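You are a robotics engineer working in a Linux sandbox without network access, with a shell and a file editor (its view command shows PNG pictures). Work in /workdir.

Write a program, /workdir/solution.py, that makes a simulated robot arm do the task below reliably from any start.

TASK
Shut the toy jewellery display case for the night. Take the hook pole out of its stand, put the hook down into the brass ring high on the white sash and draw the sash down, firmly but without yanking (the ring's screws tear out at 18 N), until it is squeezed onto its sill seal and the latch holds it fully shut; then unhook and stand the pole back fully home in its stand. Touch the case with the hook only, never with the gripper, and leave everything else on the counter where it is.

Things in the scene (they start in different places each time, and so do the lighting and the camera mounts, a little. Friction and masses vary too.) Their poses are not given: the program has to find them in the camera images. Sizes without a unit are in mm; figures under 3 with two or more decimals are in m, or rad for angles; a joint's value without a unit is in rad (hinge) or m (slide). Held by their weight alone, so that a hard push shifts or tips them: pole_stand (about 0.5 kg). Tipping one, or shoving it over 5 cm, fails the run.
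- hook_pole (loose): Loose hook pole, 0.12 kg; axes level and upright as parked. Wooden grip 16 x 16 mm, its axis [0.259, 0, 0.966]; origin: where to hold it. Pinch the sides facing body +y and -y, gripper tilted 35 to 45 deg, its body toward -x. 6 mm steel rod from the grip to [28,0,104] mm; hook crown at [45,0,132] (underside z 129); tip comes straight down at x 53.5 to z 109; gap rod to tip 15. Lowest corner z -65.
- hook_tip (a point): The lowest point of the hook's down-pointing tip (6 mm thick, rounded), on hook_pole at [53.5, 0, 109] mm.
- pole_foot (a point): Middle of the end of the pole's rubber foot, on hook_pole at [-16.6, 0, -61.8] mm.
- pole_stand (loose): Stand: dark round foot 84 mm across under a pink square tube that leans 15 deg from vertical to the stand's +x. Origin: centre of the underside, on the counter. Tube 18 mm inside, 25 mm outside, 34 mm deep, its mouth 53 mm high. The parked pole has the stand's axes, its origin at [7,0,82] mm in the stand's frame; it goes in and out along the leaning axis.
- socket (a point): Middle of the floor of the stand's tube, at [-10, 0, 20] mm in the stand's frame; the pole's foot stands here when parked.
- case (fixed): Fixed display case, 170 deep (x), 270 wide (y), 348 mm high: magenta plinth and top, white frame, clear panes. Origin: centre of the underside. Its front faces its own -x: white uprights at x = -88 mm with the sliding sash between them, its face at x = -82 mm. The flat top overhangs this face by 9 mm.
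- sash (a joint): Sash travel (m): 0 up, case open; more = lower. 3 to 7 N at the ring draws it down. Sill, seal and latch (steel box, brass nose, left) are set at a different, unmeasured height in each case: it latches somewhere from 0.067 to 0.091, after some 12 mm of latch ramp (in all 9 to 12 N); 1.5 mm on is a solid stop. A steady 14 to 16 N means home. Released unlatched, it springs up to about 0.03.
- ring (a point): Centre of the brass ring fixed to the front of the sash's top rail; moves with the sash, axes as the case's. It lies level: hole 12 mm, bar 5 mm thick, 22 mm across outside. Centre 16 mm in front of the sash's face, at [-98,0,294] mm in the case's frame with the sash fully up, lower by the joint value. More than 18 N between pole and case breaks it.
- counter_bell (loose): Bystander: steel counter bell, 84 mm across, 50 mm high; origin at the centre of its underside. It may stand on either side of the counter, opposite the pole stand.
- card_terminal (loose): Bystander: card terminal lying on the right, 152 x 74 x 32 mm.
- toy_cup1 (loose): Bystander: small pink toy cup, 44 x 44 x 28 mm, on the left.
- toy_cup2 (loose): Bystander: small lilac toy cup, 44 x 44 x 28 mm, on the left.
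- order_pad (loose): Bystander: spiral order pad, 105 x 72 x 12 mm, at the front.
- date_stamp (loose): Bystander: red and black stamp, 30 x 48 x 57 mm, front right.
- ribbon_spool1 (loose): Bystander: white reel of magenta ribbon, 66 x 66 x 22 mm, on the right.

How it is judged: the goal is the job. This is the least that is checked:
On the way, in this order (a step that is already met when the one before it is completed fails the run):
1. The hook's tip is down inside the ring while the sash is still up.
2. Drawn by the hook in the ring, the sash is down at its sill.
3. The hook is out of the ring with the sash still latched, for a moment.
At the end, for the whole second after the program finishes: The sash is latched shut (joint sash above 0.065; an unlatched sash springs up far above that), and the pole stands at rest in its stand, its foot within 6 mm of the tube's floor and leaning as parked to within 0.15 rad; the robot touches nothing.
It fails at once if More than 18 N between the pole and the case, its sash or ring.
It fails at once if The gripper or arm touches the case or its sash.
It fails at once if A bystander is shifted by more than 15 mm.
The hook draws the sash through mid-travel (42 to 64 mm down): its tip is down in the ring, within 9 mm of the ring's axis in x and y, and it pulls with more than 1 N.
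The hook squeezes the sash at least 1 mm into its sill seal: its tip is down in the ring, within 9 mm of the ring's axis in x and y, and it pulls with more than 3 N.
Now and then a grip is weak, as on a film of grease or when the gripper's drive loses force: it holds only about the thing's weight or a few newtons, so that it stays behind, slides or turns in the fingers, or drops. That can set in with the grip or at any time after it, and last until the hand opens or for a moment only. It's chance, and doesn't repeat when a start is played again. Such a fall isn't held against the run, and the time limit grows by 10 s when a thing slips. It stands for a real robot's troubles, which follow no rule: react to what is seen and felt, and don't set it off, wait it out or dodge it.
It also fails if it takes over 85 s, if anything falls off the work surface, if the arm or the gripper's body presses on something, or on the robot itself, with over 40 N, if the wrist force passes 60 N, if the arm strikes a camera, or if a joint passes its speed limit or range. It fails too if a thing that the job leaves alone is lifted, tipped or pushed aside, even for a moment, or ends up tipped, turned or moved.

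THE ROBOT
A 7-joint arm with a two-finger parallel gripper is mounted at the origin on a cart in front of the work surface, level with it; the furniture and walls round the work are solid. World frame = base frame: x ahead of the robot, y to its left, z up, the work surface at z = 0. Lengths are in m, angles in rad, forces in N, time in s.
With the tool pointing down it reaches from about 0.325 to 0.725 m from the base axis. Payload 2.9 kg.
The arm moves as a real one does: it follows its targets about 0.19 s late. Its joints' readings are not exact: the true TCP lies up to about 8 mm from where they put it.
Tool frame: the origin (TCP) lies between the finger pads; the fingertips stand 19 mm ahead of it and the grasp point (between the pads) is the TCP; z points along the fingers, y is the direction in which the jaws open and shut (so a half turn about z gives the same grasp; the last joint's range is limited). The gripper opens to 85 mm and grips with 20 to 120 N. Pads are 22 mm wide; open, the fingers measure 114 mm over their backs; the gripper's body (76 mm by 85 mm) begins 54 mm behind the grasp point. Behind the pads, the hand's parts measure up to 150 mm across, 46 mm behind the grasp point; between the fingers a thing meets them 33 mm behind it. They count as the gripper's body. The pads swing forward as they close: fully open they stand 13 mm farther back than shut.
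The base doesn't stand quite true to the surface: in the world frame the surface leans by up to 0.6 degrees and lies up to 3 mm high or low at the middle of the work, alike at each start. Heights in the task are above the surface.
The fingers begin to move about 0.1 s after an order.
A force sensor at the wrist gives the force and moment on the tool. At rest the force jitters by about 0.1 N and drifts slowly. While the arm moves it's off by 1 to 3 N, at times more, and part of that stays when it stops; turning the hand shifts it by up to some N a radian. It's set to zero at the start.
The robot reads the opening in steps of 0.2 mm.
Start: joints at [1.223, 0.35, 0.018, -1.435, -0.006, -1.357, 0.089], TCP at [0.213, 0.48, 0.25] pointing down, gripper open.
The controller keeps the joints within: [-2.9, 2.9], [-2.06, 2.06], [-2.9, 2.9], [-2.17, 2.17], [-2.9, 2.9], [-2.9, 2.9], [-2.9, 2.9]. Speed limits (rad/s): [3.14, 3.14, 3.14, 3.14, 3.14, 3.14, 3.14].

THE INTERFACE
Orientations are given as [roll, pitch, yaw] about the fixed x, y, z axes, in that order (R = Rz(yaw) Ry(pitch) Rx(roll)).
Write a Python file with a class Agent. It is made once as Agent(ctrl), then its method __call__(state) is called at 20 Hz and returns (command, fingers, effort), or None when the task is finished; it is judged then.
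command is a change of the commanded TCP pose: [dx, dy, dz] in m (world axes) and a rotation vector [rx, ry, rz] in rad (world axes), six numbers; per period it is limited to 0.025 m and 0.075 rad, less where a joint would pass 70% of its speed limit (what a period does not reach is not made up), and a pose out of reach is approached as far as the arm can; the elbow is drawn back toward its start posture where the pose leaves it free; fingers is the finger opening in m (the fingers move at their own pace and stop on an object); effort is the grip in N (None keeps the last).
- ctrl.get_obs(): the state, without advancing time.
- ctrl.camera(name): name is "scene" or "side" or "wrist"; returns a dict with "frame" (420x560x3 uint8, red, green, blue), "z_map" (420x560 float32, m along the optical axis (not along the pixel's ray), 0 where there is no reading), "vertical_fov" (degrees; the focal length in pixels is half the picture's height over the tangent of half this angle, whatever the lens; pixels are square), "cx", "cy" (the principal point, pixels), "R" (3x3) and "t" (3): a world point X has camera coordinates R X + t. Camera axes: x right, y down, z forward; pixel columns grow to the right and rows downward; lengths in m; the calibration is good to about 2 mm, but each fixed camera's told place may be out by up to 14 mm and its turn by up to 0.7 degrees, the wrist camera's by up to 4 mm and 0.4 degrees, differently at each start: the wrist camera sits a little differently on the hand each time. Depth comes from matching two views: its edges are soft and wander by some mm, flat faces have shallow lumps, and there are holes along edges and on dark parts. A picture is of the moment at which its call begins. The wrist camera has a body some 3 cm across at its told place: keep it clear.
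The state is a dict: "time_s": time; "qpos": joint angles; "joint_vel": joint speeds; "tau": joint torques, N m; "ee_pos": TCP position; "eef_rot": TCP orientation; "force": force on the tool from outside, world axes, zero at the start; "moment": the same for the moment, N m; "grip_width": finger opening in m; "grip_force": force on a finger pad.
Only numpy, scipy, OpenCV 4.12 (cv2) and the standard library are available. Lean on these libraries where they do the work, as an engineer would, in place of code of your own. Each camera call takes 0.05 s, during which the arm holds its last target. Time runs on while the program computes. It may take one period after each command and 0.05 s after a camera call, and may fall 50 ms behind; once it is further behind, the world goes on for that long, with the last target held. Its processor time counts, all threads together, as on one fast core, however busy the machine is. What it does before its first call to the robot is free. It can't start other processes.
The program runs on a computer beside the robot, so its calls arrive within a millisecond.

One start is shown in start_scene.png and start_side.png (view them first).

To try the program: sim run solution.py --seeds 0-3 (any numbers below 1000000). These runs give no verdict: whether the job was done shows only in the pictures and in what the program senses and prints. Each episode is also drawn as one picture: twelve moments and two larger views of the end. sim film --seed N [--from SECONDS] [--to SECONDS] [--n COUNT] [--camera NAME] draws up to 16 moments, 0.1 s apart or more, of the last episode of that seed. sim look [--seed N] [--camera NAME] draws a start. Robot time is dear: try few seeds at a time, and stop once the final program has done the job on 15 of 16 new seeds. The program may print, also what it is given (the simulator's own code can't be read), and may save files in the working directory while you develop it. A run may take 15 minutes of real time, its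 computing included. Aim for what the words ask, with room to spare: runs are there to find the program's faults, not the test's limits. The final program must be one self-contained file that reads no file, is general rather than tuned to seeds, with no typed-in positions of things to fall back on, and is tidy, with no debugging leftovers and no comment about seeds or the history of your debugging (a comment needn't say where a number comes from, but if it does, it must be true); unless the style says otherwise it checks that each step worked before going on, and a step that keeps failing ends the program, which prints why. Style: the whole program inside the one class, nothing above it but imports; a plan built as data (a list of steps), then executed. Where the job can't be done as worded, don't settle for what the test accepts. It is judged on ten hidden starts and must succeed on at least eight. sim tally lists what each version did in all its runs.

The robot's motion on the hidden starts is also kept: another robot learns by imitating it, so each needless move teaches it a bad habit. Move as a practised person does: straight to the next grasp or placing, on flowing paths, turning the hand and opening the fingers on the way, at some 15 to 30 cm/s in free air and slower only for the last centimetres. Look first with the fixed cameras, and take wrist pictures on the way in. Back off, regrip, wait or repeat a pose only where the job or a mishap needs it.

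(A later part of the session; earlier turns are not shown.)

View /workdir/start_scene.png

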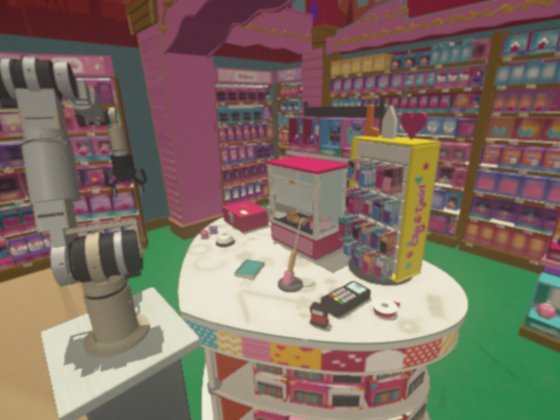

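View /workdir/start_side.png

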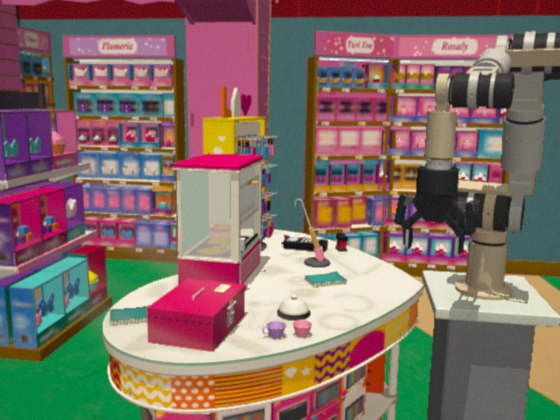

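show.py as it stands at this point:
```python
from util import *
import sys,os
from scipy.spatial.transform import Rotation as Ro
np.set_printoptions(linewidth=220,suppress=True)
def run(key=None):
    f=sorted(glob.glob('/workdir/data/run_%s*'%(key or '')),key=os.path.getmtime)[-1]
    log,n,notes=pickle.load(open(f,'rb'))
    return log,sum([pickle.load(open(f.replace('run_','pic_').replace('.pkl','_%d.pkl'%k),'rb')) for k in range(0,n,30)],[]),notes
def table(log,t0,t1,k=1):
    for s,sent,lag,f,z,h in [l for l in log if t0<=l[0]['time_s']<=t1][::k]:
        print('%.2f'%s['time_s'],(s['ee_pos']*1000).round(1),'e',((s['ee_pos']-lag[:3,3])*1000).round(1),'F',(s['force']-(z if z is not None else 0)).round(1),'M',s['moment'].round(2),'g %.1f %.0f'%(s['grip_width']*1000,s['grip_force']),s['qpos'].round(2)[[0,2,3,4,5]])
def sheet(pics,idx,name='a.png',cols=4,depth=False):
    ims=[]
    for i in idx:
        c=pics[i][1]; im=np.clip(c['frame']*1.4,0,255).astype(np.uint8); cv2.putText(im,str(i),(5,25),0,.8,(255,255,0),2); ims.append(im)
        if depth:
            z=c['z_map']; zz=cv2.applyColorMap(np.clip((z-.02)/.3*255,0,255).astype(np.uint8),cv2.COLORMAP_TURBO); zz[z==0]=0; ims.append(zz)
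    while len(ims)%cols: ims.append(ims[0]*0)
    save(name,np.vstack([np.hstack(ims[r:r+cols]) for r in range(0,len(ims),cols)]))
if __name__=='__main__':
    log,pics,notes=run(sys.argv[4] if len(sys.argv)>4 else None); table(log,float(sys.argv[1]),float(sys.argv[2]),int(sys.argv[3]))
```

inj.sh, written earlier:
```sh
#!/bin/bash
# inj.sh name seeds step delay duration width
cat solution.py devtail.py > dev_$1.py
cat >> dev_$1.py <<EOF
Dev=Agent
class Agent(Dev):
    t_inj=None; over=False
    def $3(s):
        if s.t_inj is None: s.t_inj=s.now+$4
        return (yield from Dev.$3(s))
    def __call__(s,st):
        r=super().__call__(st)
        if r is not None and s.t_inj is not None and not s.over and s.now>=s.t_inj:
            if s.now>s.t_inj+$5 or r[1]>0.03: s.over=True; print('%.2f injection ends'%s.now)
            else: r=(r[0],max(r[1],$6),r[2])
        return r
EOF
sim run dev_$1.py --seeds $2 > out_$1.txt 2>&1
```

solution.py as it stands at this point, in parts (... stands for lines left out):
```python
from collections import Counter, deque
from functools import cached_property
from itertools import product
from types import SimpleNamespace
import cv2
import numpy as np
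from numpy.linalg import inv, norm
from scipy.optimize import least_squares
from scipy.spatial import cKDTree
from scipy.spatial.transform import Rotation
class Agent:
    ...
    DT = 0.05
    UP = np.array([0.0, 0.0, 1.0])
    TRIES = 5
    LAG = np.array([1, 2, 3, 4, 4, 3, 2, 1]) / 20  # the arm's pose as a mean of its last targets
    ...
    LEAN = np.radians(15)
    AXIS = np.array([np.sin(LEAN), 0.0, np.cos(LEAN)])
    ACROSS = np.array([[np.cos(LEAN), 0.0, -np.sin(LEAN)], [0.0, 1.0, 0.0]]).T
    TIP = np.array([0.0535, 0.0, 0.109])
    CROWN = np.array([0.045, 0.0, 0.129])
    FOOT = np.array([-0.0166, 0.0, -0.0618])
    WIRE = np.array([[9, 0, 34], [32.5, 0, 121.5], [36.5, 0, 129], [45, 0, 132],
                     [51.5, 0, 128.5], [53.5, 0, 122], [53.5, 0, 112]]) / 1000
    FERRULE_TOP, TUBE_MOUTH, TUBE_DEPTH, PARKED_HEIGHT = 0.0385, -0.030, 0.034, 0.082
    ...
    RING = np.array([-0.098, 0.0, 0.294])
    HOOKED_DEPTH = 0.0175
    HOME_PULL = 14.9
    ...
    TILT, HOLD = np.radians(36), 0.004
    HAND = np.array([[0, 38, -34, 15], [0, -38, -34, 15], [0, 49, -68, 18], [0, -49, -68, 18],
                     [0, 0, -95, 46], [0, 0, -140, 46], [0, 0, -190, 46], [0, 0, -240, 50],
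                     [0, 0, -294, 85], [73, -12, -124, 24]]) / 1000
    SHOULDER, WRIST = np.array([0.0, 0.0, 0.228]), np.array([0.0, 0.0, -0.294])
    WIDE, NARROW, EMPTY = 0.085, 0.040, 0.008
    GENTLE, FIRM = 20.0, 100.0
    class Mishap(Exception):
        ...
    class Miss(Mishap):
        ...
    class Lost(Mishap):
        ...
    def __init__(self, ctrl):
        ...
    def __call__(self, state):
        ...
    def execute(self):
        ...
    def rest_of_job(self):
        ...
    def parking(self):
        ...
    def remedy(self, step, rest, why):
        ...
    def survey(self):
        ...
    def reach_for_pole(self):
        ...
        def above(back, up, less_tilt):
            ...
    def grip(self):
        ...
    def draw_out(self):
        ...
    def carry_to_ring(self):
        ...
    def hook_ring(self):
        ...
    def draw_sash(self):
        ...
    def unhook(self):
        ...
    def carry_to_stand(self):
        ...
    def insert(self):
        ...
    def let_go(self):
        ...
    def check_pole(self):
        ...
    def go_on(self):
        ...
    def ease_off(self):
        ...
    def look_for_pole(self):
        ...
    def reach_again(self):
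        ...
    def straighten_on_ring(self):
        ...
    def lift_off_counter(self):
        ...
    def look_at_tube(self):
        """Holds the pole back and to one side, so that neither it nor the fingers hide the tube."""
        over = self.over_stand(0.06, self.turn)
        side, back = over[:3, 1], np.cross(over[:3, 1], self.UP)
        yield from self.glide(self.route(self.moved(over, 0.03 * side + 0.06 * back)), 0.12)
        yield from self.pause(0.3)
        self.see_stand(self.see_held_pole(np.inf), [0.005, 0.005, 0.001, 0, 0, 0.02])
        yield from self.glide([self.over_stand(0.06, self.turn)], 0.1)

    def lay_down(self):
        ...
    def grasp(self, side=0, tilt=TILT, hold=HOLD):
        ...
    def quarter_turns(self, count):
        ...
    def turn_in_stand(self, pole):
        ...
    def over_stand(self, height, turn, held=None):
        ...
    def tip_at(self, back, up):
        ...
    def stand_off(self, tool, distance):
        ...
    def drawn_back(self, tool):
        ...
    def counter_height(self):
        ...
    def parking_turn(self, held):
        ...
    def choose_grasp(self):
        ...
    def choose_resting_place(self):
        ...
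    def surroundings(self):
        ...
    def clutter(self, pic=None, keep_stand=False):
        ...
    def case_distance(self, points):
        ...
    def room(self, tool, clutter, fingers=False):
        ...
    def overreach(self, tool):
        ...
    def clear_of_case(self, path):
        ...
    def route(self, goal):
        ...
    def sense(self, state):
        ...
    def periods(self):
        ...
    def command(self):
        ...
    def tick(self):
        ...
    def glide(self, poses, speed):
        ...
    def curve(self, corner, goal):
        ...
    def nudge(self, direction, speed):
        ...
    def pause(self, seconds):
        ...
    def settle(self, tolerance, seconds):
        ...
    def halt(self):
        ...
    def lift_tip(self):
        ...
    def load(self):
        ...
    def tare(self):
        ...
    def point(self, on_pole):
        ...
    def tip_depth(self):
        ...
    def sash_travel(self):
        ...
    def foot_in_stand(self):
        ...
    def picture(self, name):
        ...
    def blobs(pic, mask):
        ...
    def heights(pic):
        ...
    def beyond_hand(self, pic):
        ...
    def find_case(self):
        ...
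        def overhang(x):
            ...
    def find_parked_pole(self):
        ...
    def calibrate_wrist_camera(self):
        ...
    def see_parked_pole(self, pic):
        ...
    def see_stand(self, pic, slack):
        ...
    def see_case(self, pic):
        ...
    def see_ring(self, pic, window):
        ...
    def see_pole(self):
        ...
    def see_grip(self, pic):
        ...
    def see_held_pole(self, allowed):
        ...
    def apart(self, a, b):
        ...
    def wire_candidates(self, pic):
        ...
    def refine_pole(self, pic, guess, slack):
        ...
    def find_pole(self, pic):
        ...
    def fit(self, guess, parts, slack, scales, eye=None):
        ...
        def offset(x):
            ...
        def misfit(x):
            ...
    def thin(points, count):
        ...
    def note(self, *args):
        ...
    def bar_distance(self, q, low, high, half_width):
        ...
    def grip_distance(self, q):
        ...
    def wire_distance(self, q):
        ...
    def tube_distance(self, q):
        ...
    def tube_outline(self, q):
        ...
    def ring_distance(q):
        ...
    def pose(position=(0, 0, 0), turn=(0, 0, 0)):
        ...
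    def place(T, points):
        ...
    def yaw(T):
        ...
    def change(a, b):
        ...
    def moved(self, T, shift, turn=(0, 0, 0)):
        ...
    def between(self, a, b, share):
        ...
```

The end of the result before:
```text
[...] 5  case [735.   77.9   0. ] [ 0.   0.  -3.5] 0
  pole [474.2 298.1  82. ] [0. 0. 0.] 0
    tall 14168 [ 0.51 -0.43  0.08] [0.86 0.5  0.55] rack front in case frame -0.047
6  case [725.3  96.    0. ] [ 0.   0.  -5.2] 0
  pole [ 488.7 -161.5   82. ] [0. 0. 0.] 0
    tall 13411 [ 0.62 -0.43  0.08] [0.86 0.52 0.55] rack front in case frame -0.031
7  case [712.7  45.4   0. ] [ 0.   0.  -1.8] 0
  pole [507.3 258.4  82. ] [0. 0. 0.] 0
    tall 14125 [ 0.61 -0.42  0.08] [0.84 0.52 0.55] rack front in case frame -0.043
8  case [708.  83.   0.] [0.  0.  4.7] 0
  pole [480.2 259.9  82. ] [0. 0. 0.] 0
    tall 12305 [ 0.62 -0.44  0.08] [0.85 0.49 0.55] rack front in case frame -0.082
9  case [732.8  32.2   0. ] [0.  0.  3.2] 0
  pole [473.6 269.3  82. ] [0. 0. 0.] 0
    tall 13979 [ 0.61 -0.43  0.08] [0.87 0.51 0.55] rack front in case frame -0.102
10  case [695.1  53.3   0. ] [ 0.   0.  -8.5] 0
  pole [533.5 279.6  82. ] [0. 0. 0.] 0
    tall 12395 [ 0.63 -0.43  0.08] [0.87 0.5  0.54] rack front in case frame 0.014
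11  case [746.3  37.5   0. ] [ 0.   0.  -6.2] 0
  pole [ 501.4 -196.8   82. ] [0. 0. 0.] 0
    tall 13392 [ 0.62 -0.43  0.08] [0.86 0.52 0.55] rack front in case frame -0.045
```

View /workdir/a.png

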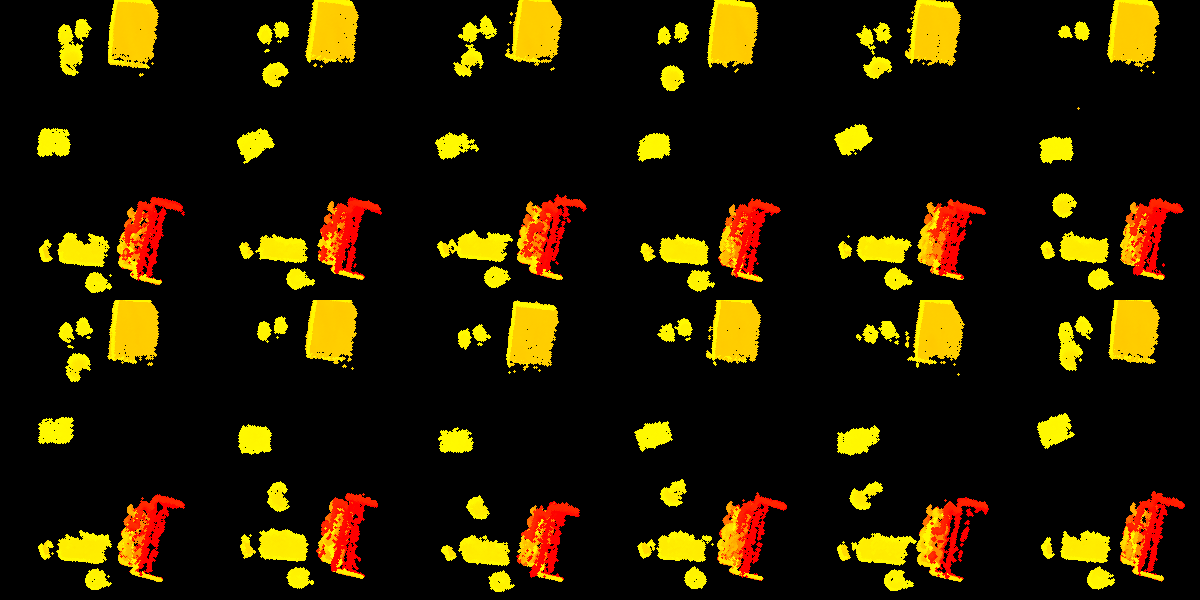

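```bash
cd /workdir && sed -i 's/self.see_stand(self.see_held_pole(np.inf), \[0.005, 0.005, 0.001, 0, 0, 0.02\])/self.see_stand(self.see_held_pole(np.inf), [0.005, 0.005, 0.0005, 0, 0, 0.02])/' solution.py && sed -i 's/VERB=False/VERB=True/' devtail.py; (./inj.sh d 4 carry_to_stand 0.3 99 0.0165 &  ./inj.sh e 1 carry_to_ring 0.5 99 0.0161 & wait); cut -c1-160 out_d.txt; cut -c1-160 out_e.txt
```

```text
seed 4: ran (23.66 s, 2.56 s of it while the program computed)
  peaks (forces smoothed over 0.04 s; joint_speed as a share of its limit): {'wrist_N': 12.89, 'joint_speed': 0.67}
  printed:
    0.31 case [737.6  47.4   0. ] [ 0.   0.  -8.3] 0 pic 2 cpu 14
    0.31 pole [ 506.8 -198.3   82. ] [0. 0. 0.] 0 pic 2 cpu 14
    3.41 rough [ 512.5 -185.2   86.5] [-0.   2.1 -2.3] 0.91 pic 3 cpu 70
    3.81 stand [ 509.  -187.2   85.3] [ 0.   0.  -0.6] [  0.92 292.   153.  ] pic 4 cpu 42
    3.81 parked [ 514.1 -186.2   87. ] [-1.6  3.6 -0.6] 0.95 pic 4 cpu 70
    6.01 held [-0.3 -0.5  2. ] [-0.9  0.4 -0. ] [1.   2.98 1.  ] pic 5 cpu 54
    7.42 ring [653.2  61.1 277.1] [ 0.   0.  -8.3] [  0.99 149.  ] pic 7 cpu 59
    8.02 ring [653.2  61.  276.6] [ 0.   0.  -8.3] [  0.99 243.  ] pic 8 cpu 43
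    9.42 tip [ 0.5  2.  -0.4] [ 0.1 -0.2  0.2] 0 pic 9 cpu 87
    10.02 bearing 0.0140
    14.22 home 0.0698 pull 14.2
    16.2 s, carry_to_stand: the pole has dropped out of the hand
    16.22 injection ends
    17.32 case [751.6  46.7   0. ] [ 0.   0.  -6.7] 0.92 pic 17 cpu 22
    17.32 search [599.7 -32.8  68.8] [  4.1   2.7 -15.7] 0.53 pic 17 cpu 162
    17.32 found on counter [599.8 -32.5  68.7] [  3.5   2.7 -14.9] 0 pic 17 cpu 238
    17.32 foot [ 87.8 164.1 -15.6] [0. 0. 0.] 0 pic 17 cpu 238
    17.3 s, reach_again: there is no room for the hand round the pole
    19.02 case [751.4  46.7   0. ] [ 0.   0.  -6.9] 0.95 pic 18 cpu 26
    19.02 search [600.1 -32.1  70. ] [  2.6   3.  -24.2] 0.44 pic 18 cpu 346
    19.02 found on counter [599.4 -33.1  69.6] [  1.6   2.8 -24.3] 0 pic 18 cpu 410
    19.02 foot [ 88.  164.6 -14.7] [0. 0. 0.] 0 pic 18 cpu 410
    19.0 s, reach_again: there is no room for the hand round the pole
    20.45 case [751.4  46.7   0. ] [ 0.   0.  -6.7] 0.92 pic 19 cpu 17
    20.45 search [600.6 -31.   70.2] [  3.8   2.9 -22.2] 0.5 pic 19 cpu 117
    20.45 found on counter [600.6 -31.   70.2] [  3.8   3.  -21.6] 0 pic 19 cpu 149
    20.45 foot [ 89.4 168.  -14. ] [0. 0. 0.] 0 pic 19 cpu 149
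    20.4 s, reach_again: there is no room for the hand round the pole
    21.23 case [751.5  46.7   0. ] [ 0.   0.  -6.7] 0.94 pic 20 cpu 14
    21.23 search [599.7 -33.1  69.9] [  2.2   3.1 -24.1] 0.46 pic 20 cpu 98
    21.23 found on counter [599.7 -33.   69.8] [  2.4   3.  -23.7] 0 pic 20 cpu 142
    21.23 foot [ 88.4 165.3 -14.5] [0. 0. 0.] 0 pic 20 cpu 142
    21.2 s, reach_again: there is no room for the hand round the pole
    22.06 case [751.4  46.7   0. ] [ 0.   0.  -6.7] 0.94 pic 21 cpu 23
    22.06 search [599.8 -32.1  69.3] [  2.8   3.  -23.4] 0.55 pic 21 cpu 147
    22.06 found on counter [600.4 -30.7  69.3] [  3.2   3.1 -23.4] 0 pic 21 cpu 203
    22.06 foot [ 89.2 168.4 -14.9] [0. 0. 0.] 0 pic 21 cpu 203
    22.1 s, reach_again: there is no room for the hand round the pole
    Giving up: reach_again keeps failing.
    weak drive 15.97 16.12 4
    saved 30f65e
seed 4 drawn, picture: /workdir/pics/film_44_4.png
1 run
seed 1: ran (63.28 s, 3.83 s of it while the program computed)
  peaks (forces smoothed over 0.04 s; joint_speed as a share of its limit): {'wrist_N': 13.63, 'joint_speed': 0.46}
  printed:
    1.23 case [719.3  84.3   0. ] [0. 0. 8.] 0 pic 2 cpu 15
    1.23 pole [ 486.6 -190.9   82. ] [0. 0. 0.] 0 pic 2 cpu 15
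    4.23 rough [ 492.2 -181.4   87.9] [-0.   4.1 -0.1] 0.97 pic 3 cpu 83
    4.63 stand [ 487.4 -183.9   87.1] [0.  0.  0.7] [  0.92 278.   151.  ] pic 4 cpu 115
    4.63 parked [ 492.5 -182.5   88.7] [0.2 4.2 0.6] 0.99 pic 4 cpu 135
    6.25 held [ 0.1 -0.3  1.2] [-0.7  0.   0.1] [1.   1.78 1.  ] pic 5 cpu 344
    7.58 search [572.2 -74.3  83.4] [  2.  -34.6  77.8] 0.73 pic 7 cpu 159
    7.6 s, carry_to_ring: the pole has dropped out of the hand
    7.58 injection ends
    8.19 case [726.6  85.3   0. ] [0.  0.  7.9] 0.99 pic 8 cpu 22
    9.04 case [726.2  85.3   0. ] [0.  0.  8.1] 1.0 pic 9 cpu 26
    9.04 search [ 524.8 -143.2   14.1] [ -90.6   -3.4 -142.8] 0.54 pic 9 cpu 478
    9.04 found on counter [ 523.1 -138.8   14.3] [ -91.3   -6.1 -142.6] 0 pic 9 cpu 534
    9.04 foot [ 29.3 104.1 -11.4] [0. 0. 0.] 0 pic 9 cpu 534
    12.55 case [728.   85.5   0. ] [0.  0.  7.8] 1.0 pic 10 cpu 23
    14.89 held [30.4  0.1 13.7] [-40.1 -11.5 -79.8] [0.99 1.98 1.  ] pic 11 cpu 23
    18.68 case [728.1  85.5   0. ] [0.  0.  7.9] 0.99 pic 12 cpu 14
    21.43 case [726.   85.3   0. ] [0. 0. 8.] 1.0 pic 13 cpu 26
    21.43 search [ 554.2 -129.6   14.6] [ -90.8   -3.1 -157.4] 0.68 pic 13 cpu 150
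    21.43 found on counter [ 553.6 -125.2   14.6] [ -90.5   -1.5 -157.3] 0 pic 13 cpu 186
    21.43 foot [ 75.8 121.4 -10.7] [0. 0. 0.] 0 pic 13 cpu 186
    25.12 search [ 553.7 -128.1   14.6] [ -89.3    0.8 -156.7] 0.35 pic 14 cpu 122
    27.1 s, lift_off_counter: the grip has slid out of the fingers
    28.13 case [728.7  85.6   0. ] [0.  0.  7.1] 1.0 pic 15 cpu 11
    28.13 search [ 553.2 -127.7   14.5] [ -90.    -2.  -155.5] 0.35 pic 15 cpu 79
    28.13 found on counter [ 553.2 -127.7   14.5] [ -90.    -2.2 -155.5] 0 pic 15 cpu 99
    28.13 foot [ 73.4 118.5 -11.4] [0. 0. 0.] 0 pic 15 cpu 99
    29.59 case [728.   85.5   0. ] [0.  0.  7.8] 1.0 pic 16 cpu 19
    29.59 search [ 551.8 -127.4   14.5] [ -89.2    0.7 -154.3] 0.36 pic 16 cpu 107
    31.61 held [16.2 -0.9 -0.7] [-28.1 -13.8 -82.4] [0.99 1.54 1.  ] pic 17 cpu 38
    36.36 stand [ 488.  -185.9   85. ] [0.  0.  1.1] [  0.97 187.   125.  ] pic 19 cpu 66
    36.71 stand [ 488.  -185.9   85.2] [0.  0.  1.8] [  0.99 181.   155.  ] pic 20 cpu 50
    37.01 stand [ 488.  -186.    84.9] [0.  0.  2.1] [  0.96 154.   171.  ] pic 21 cpu 87
    37.51 foot [-0.1 -0.3  0. ] [0. 0. 0.] 0 pic 21 cpu 127
    38.71 touch 0.0026
    39.76 case [725.3  85.2   0. ] [0. 0. 8.] 0.92 pic 22 cpu 22
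    39.76 search [ 492.3 -186.2   87. ] [0.5 4.4 0.9] 0.82 pic 22 cpu 194
    39.76 found on stand [ 492.3 -186.3   86.6] [-0.2  3.8  0.2] 0 pic 22 cpu 222
    39.76 foot [0.2 0.  2.9] [0. 0. 0.] 0 pic 22 cpu 222
    42.3 s, reach_again: bumped into something
    42.82 case [725.7  85.2   0. ] [0.  0.  8.1] 0.99 pic 23 cpu 22
    42.82 search [ 492.3 -184.2   89.7] [ 0.4  4.2 -0.1] 0.61 pic 23 cpu 290
    42.82 found on stand [ 492.4 -183.7   89.8] [ 0.5  4.2 -0.8] 0 pic 23 cpu 318
    42.82 foot [-0.   3.7  6.3] [0. 0. 0.] 0 pic 23 cpu 322
    43.90 case [726.2  85.3   0. ] [0.  0.  7.7] 1.0 pic 24 cpu 23
    43.90 search [ 492.  -182.9   89. ] [-0.6  4.2 -3. ] 0.78 pic 24 cpu 171
    43.90 stand [ 486.2 -183.3   87.7] [ 0.   0.  -0.1] [  0.97 292.   162.  ] pic 24 cpu 299
    45.95 held [0.7 0.2 1.6] [ 0.1 -0.   0.3] [0.98 2.12 1.  ] pic 25 cpu 35
    47.30 ring [627.1  75.2 297.4] [0. 0. 8.] [  1. 197.] pic 27 cpu 35
    47.70 ring [627.3  75.5 297.1] [0. 0. 8.] [  1. 224.] pic 28 cpu 47
    49.15 tip [ 1.4  1.2 -0.3] [-0.1 -0.2  0.2] 0 pic 29 cpu 85
    49.80 bearing 0.0152
    55.20 home 0.0822 pull 14.1
    58.00 stand [ 487.3 -183.4   87.4] [ 0.   0.  -0.2] [  1. 179.  64.] pic 40 cpu 83
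    58.30 stand [ 487.5 -183.4   87. ] [ 0.   0.  -0.4] [  0.99 158.    57.  ] pic 41 cpu 51
    58.60 stand [ 487.4 -183.5   87.1] [ 0.   0.  -0.6] [  0.99 196.    97.  ] pic 42 cpu 67
    59.55 foot [ 0.6  0.3 -0.2] [0. 0. 0.] 0 pic 42 cpu 127
    60.75 touch 0.0025
    61.80 case [725.6  89.4   0. ] [0.  0.  7.8] 0.99 pic 43 cpu 19
    61.80 search [ 492.  -183.7   89. ] [-0.1  4.2  1.1] 0.8 pic 43 cpu 87
    61.80 found on stand [ 492.  -183.7   89. ] [-0.   4.2  1.6] 0 pic 43 cpu 103
    61.80 foot [ 0.1 -1.   3.3] [0. 0. 0.] 0 pic 43 cpu 103
    The sash is latched and the pole is back in its stand.
    weak drive 7.08 27.03 15
    saved 6286c6
seed 1 drawn, picture: /workdir/pics/film_43_1.png
1 run
```

```bash
cd /workdir && sim film --seed 1 --from 39.5 --to 43 --n 16 --camera wrist; python3 show.py 39.7 42.8 2 6286 | cut -c1-130;
```

View /workdir/pics/part_3_1.png

```text
picture: /workdir/pics/part_3_1.png
39.71 [ 493.9 -232.1  135.2] e [-0.2  3.1 -5.5] F [-0.1  0.5  1.5] M [-0.57 -0.1  -0.01] g 65.0 0 [-0.93  0.53 -0.93  0.41 -1.98]
39.92 [ 493.5 -238.3  144.1] e [-1.1 -0.8 -3.3] F [ 0.3 -0.1  0.5] M [-0.65 -0.1  -0.01] g 65.0 0 [-0.94  0.53 -0.91  0.42 -2.  ]
40.02 [ 494.  -237.6  155. ] e [-0.5  0.1 -1.3] F [ 0.3  0.1 -0.8] M [-0.66 -0.09 -0.  ] g 77.4 0 [-0.93  0.53 -0.91  0.42 -2.01]
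40.12 [ 494.9 -237.6  174.2] e [0.3 0.  1.3] F [-1.2  1.1  1.1] M [-0.6  -0.09 -0.01] g 84.9 0 [-0.93  0.54 -0.89  0.44 -2.04]
40.22 [ 495.  -237.8  194.6] e [ 0.5 -0.1  0.5] F [0.2 1.7 0.9] M [-0.6  -0.09  0.01] g 85.1 0 [-0.94  0.55 -0.88  0.46 -2.06]
40.32 [ 494.9 -237.9  215.5] e [ 0.3 -0.2 -0.8] F [0.6 0.4 1.4] M [-0.6  -0.09 -0.  ] g 85.1 0 [-0.94  0.56 -0.86  0.47 -2.09]
40.42 [ 494.8 -237.9  237.4] e [ 0.3 -0.2 -0.8] F [1.  0.2 1.9] M [-0.6  -0.09 -0.  ] g 85.1 0 [-0.94  0.57 -0.83  0.49 -2.12]
40.52 [ 494.9 -237.5  258.3] e [ 0.4 -0.  -0.7] F [0.6 0.3 0.8] M [-0.58 -0.09 -0.02] g 85.1 0 [-0.94  0.57 -0.81  0.51 -2.14]
40.62 [ 494.9 -235.8  275.7] e [0.7 0.9 0.2] F [ 0.5 -0.1  0.8] M [-0.55 -0.08 -0.  ] g 85.1 0 [-0.95  0.57 -0.81  0.53 -2.14]
40.72 [ 495.6 -232.1  286.9] e [1.9 2.8 1.4] F [ 0.5 -0.1  1. ] M [-0.57 -0.05 -0.01] g 85.1 0 [-0.95  0.56 -0.85  0.55 -2.1 ]
40.82 [ 495.5 -227.9  291.3] e [2.6 4.5 2.1] F [0.7 0.4 1.9] M [-0.55 -0.02 -0.03] g 85.1 0 [-0.97  0.53 -0.92  0.57 -2.04]
40.92 [ 494.4 -225.2  293.1] e [2.5 4.1 3.1] F [0.6 0.4 1.8] M [-0.57  0.03 -0.01] g 85.1 0 [-0.98  0.49 -1.    0.59 -1.96]
41.02 [ 492.6 -223.9  293.6] e [1.7 2.1 3.6] F [0.1 0.6 1.6] M [-0.55  0.08 -0.  ] g 85.1 0 [-0.99  0.46 -1.08  0.61 -1.87]
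41.12 [ 490.5 -223.   293.2] e [ 0.6 -0.2  3.2] F [ 0.2 -0.4  1.7] M [-0.57  0.14  0.01] g 85.1 0 [-1.    0.42 -1.16  0.63 -1.79]
41.22 [ 489.9 -219.   293.3] e [1.1 0.7 3.3] F [ 0.6 -0.2  1.3] M [-0.49  0.15 -0.  ] g 85.1 0 [-1.    0.39 -1.24  0.65 -1.71]
41.32 [ 488.3 -217.2  293. ] e [ 0.4 -0.7  3. ] F [-0.2  0.4  1.6] M [-0.46  0.21  0.01] g 85.1 0 [-0.99  0.35 -1.31  0.67 -1.63]
41.42 [ 487.  -214.8  292.5] e [ 0.1 -1.4  2.5] F [-0.6 -0.2  2.3] M [-0.43  0.23  0.  ] g 85.1 0 [-0.98  0.32 -1.38  0.68 -1.54]
41.52 [ 486.  -211.5  292.3] e [ 0.2 -1.3  2.3] F [ 0.3 -0.7  2.1] M [-0.39  0.27 -0.  ] g 85.1 0 [-0.96  0.29 -1.45  0.68 -1.46]
41.62 [ 485.3 -208.1  292.3] e [ 0.4 -1.1  2.3] F [-1.  -0.   0.8] M [-0.35  0.3  -0.  ] g 85.1 0 [-0.93  0.26 -1.51  0.68 -1.38]
41.72 [ 485.2 -203.8  292.7] e [1.4 0.1 2.7] F [-1.   0.4  1.6] M [-0.29  0.31 -0.01] g 85.1 0 [-0.9   0.24 -1.57  0.68 -1.29]
41.82 [ 484.  -200.4  292.1] e [1.1 0.2 2.1] F [-1.  -0.5  2. ] M [-0.26  0.32 -0.01] g 85.1 0 [-0.86  0.22 -1.63  0.66 -1.2 ]
41.92 [ 482.  -196.2  291.4] e [0.1 1.3 1.4] F [-0.8  0.3  2.6] M [-0.2   0.32  0.  ] g 85.1 0 [-0.81  0.2  -1.69  0.62 -1.12]
42.02 [ 480.6 -193.1  290.7] e [-0.2  1.2  0.7] F [-1.3  0.3  1.8] M [-0.14  0.34 -0.01] g 85.1 0 [-0.77  0.2  -1.74  0.56 -1.03]
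42.12 [ 479.4 -189.8  289.6] e [-0.5  1.5  0.6] F [-1.1 -0.7  2.2] M [-0.11  0.35 -0.01] g 85.1 0 [-0.72  0.2  -1.79  0.49 -0.94]
42.22 [ 480.2 -183.6  285.3] e [1.1 5.1 0.8] F [-1.7 -0.   3.1] M [-0.06  0.34 -0.01] g 85.1 0 [-0.67  0.2  -1.83  0.42 -0.86]
42.32 [ 481.8 -179.   274.8] e [ 3.2  8.2 -0.4] F [ 0.  -0.8  2.5] M [-0.1   0.36 -0.03] g 85.1 0 [-0.64  0.21 -1.87  0.39 -0.8 ]
42.42 [ 480.7 -179.2  272.2] e [2.1 7.8 2.3] F [-0.8  0.5  1.9] M [-0.03  0.31 -0.  ] g 79.5 0 [-0.62  0.2  -1.88  0.38 -0.79]
42.52 [ 477.6 -186.   277.2] e [-1.2  1.8  2.7] F [-0.2  0.1  2.1] M [-0.03  0.34  0.  ] g 65.8 0 [-0.63  0.18 -1.86  0.4  -0.82]
42.62 [ 475.  -193.3  279.7] e [-4.1 -4.8 -1.9] F [-1.6 -0.1  2.3] M [-0.06  0.37 -0.02] g 51.1 0 [-0.63  0.16 -1.85  0.4  -0.83]
42.72 [ 475.6 -193.4  280.1] e [-3.5 -4.6 -4.3] F [-0.9  0.2  2. ] M [-0.04  0.36 -0.01] g 40.2 0 [-0.62  0.15 -1.84  0.41 -0.84]
```

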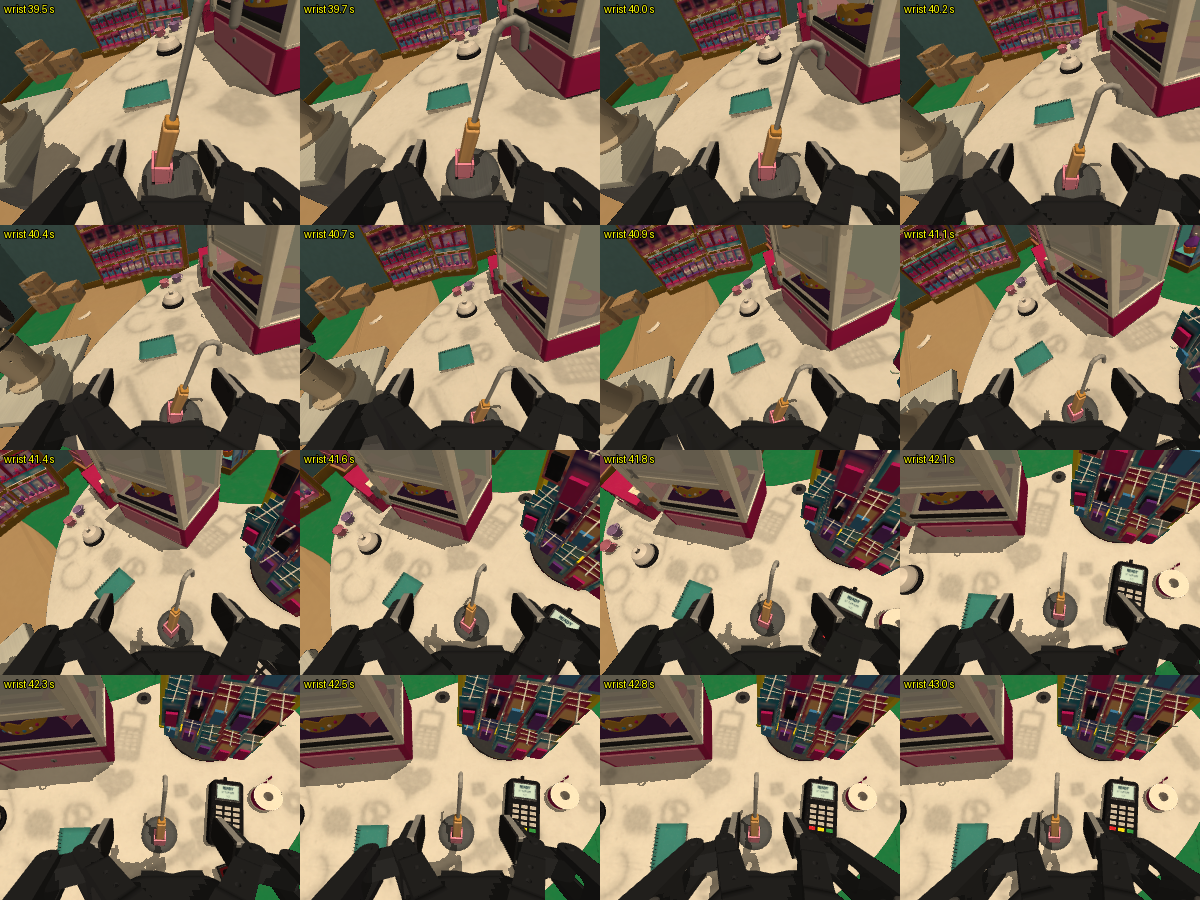

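```bash
cd /workdir && python3 show.py 42.15 42.4 1 6286 | cut -c1-130; python3 - <<'EOF'
import pickle,glob,numpy as np
from scipy.ndimage import median_filter
np.set_printoptions(linewidth=200,suppress=True,precision=1)
for f in sorted(glob.glob('data/run_*.pkl')):
    try: log,n,notes=pickle.load(open(f,'rb'))
    except: continue
    F=np.array([l[0]['force'] for l in log]); t=np.array([l[0]['time_s'] for l in log])
    d=np.linalg.norm(F-median_filter(F,(3,1)),axis=1); i=np.argsort(-d)[:5]
    print(f,[(round(t[k],2),round(d[k],1)) for k in i])
EOF
```

```text
42.17 [ 479.3 -187.2  288. ] e [-0.1  2.7  0.7] F [-1.4 -0.6  2.7] M [-0.09  0.34 -0.02] g 85.1 0 [-0.69  0.2  -1.81  0.45 -0.9 ]
42.22 [ 480.2 -183.6  285.3] e [1.1 5.1 0.8] F [-1.7 -0.   3.1] M [-0.06  0.34 -0.01] g 85.1 0 [-0.67  0.2  -1.83  0.42 -0.86]
42.27 [ 482.1 -179.2  281.2] e [3.3 8.6 1.3] F [4.6 8.  4.5] M [ 0.46 -0.06  0.3 ] g 85.1 0 [-0.65  0.21 -1.85  0.4  -0.83]
42.32 [ 481.8 -179.   274.8] e [ 3.2  8.2 -0.4] F [ 0.  -0.8  2.5] M [-0.1   0.36 -0.03] g 85.1 0 [-0.64  0.21 -1.87  0.39 -0.8 ]
42.37 [ 481.3 -176.9  270.6] e [ 2.8 10.  -1. ] F [-0.6  2.5 -1.3] M [0.08 0.46 0.08] g 85.1 0 [-0.63  0.2  -1.88  0.38 -0.79]
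data/run_124f76.pkl [(np.float64(28.52), np.float64(12.9)), (np.float64(22.58), np.float64(9.3)), (np.float64(22.63), np.float64(7.1)), (np.float64(32.09), np.float64(5.3)), (np.float64(42.34), np.float64(3.8))]
data/run_204608.pkl [(np.float64(1.5), np.float64(2.8)), (np.float64(21.76), np.float64(2.8)), (np.float64(1.55), np.float64(2.5)), (np.float64(21.71), np.float64(2.4)), (np.float64(21.81), np.float64(2.2))]
data/run_30f65e.pkl [(np.float64(7.07), np.float64(5.3)), (np.float64(6.92), np.float64(4.1)), (np.float64(16.58), np.float64(3.5)), (np.float64(16.48), np.float64(2.7)), (np.float64(7.27), np.float64(2.7))]
data/run_356266.pkl [(np.float64(5.11), np.float64(3.8)), (np.float64(23.74), np.float64(3.3)), (np.float64(16.53), np.float64(3.3)), (np.float64(16.18), np.float64(3.3)), (np.float64(4.91), np.float64(2.9))]
data/run_39984d.pkl [(np.float64(16.04), np.float64(5.2)), (np.float64(14.78), np.float64(3.9)), (np.float64(25.7), np.float64(3.4)), (np.float64(16.09), np.float64(2.3)), (np.float64(24.3), np.float64(2.2))]
data/run_6286c6.pkl [(np.float64(42.27), np.float64(9.3)), (np.float64(56.7), np.float64(5.2)), (np.float64(7.99), np.float64(4.6)), (np.float64(38.86), np.float64(4.5)), (np.float64(42.37), np.float64(3.8))]
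data/run_7f129f.pkl [(np.float64(27.73), np.float64(4.3)), (np.float64(15.96), np.float64(3.0)), (np.float64(6.66), np.float64(2.7)), (np.float64(7.76), np.float64(2.6)), (np.float64(7.41), np.float64(2.2))]
data/run_cf4a5a.pkl [(np.float64(13.95), np.float64(2.4)), (np.float64(15.15), np.float64(1.8)), (np.float64(0.4), np.float64(1.8)), (np.float64(0.5), np.float64(1.7)), (np.float64(0.8), np.float64(1.6))]
data/run_f31b26.pkl [(np.float64(7.26), np.float64(2.2)), (np.float64(12.78), np.float64(1.7)), (np.float64(5.21), np.float64(1.7)), (np.float64(12.23), np.float64(1.7)), (np.float64(6.71), np.float64(1.7))]
```

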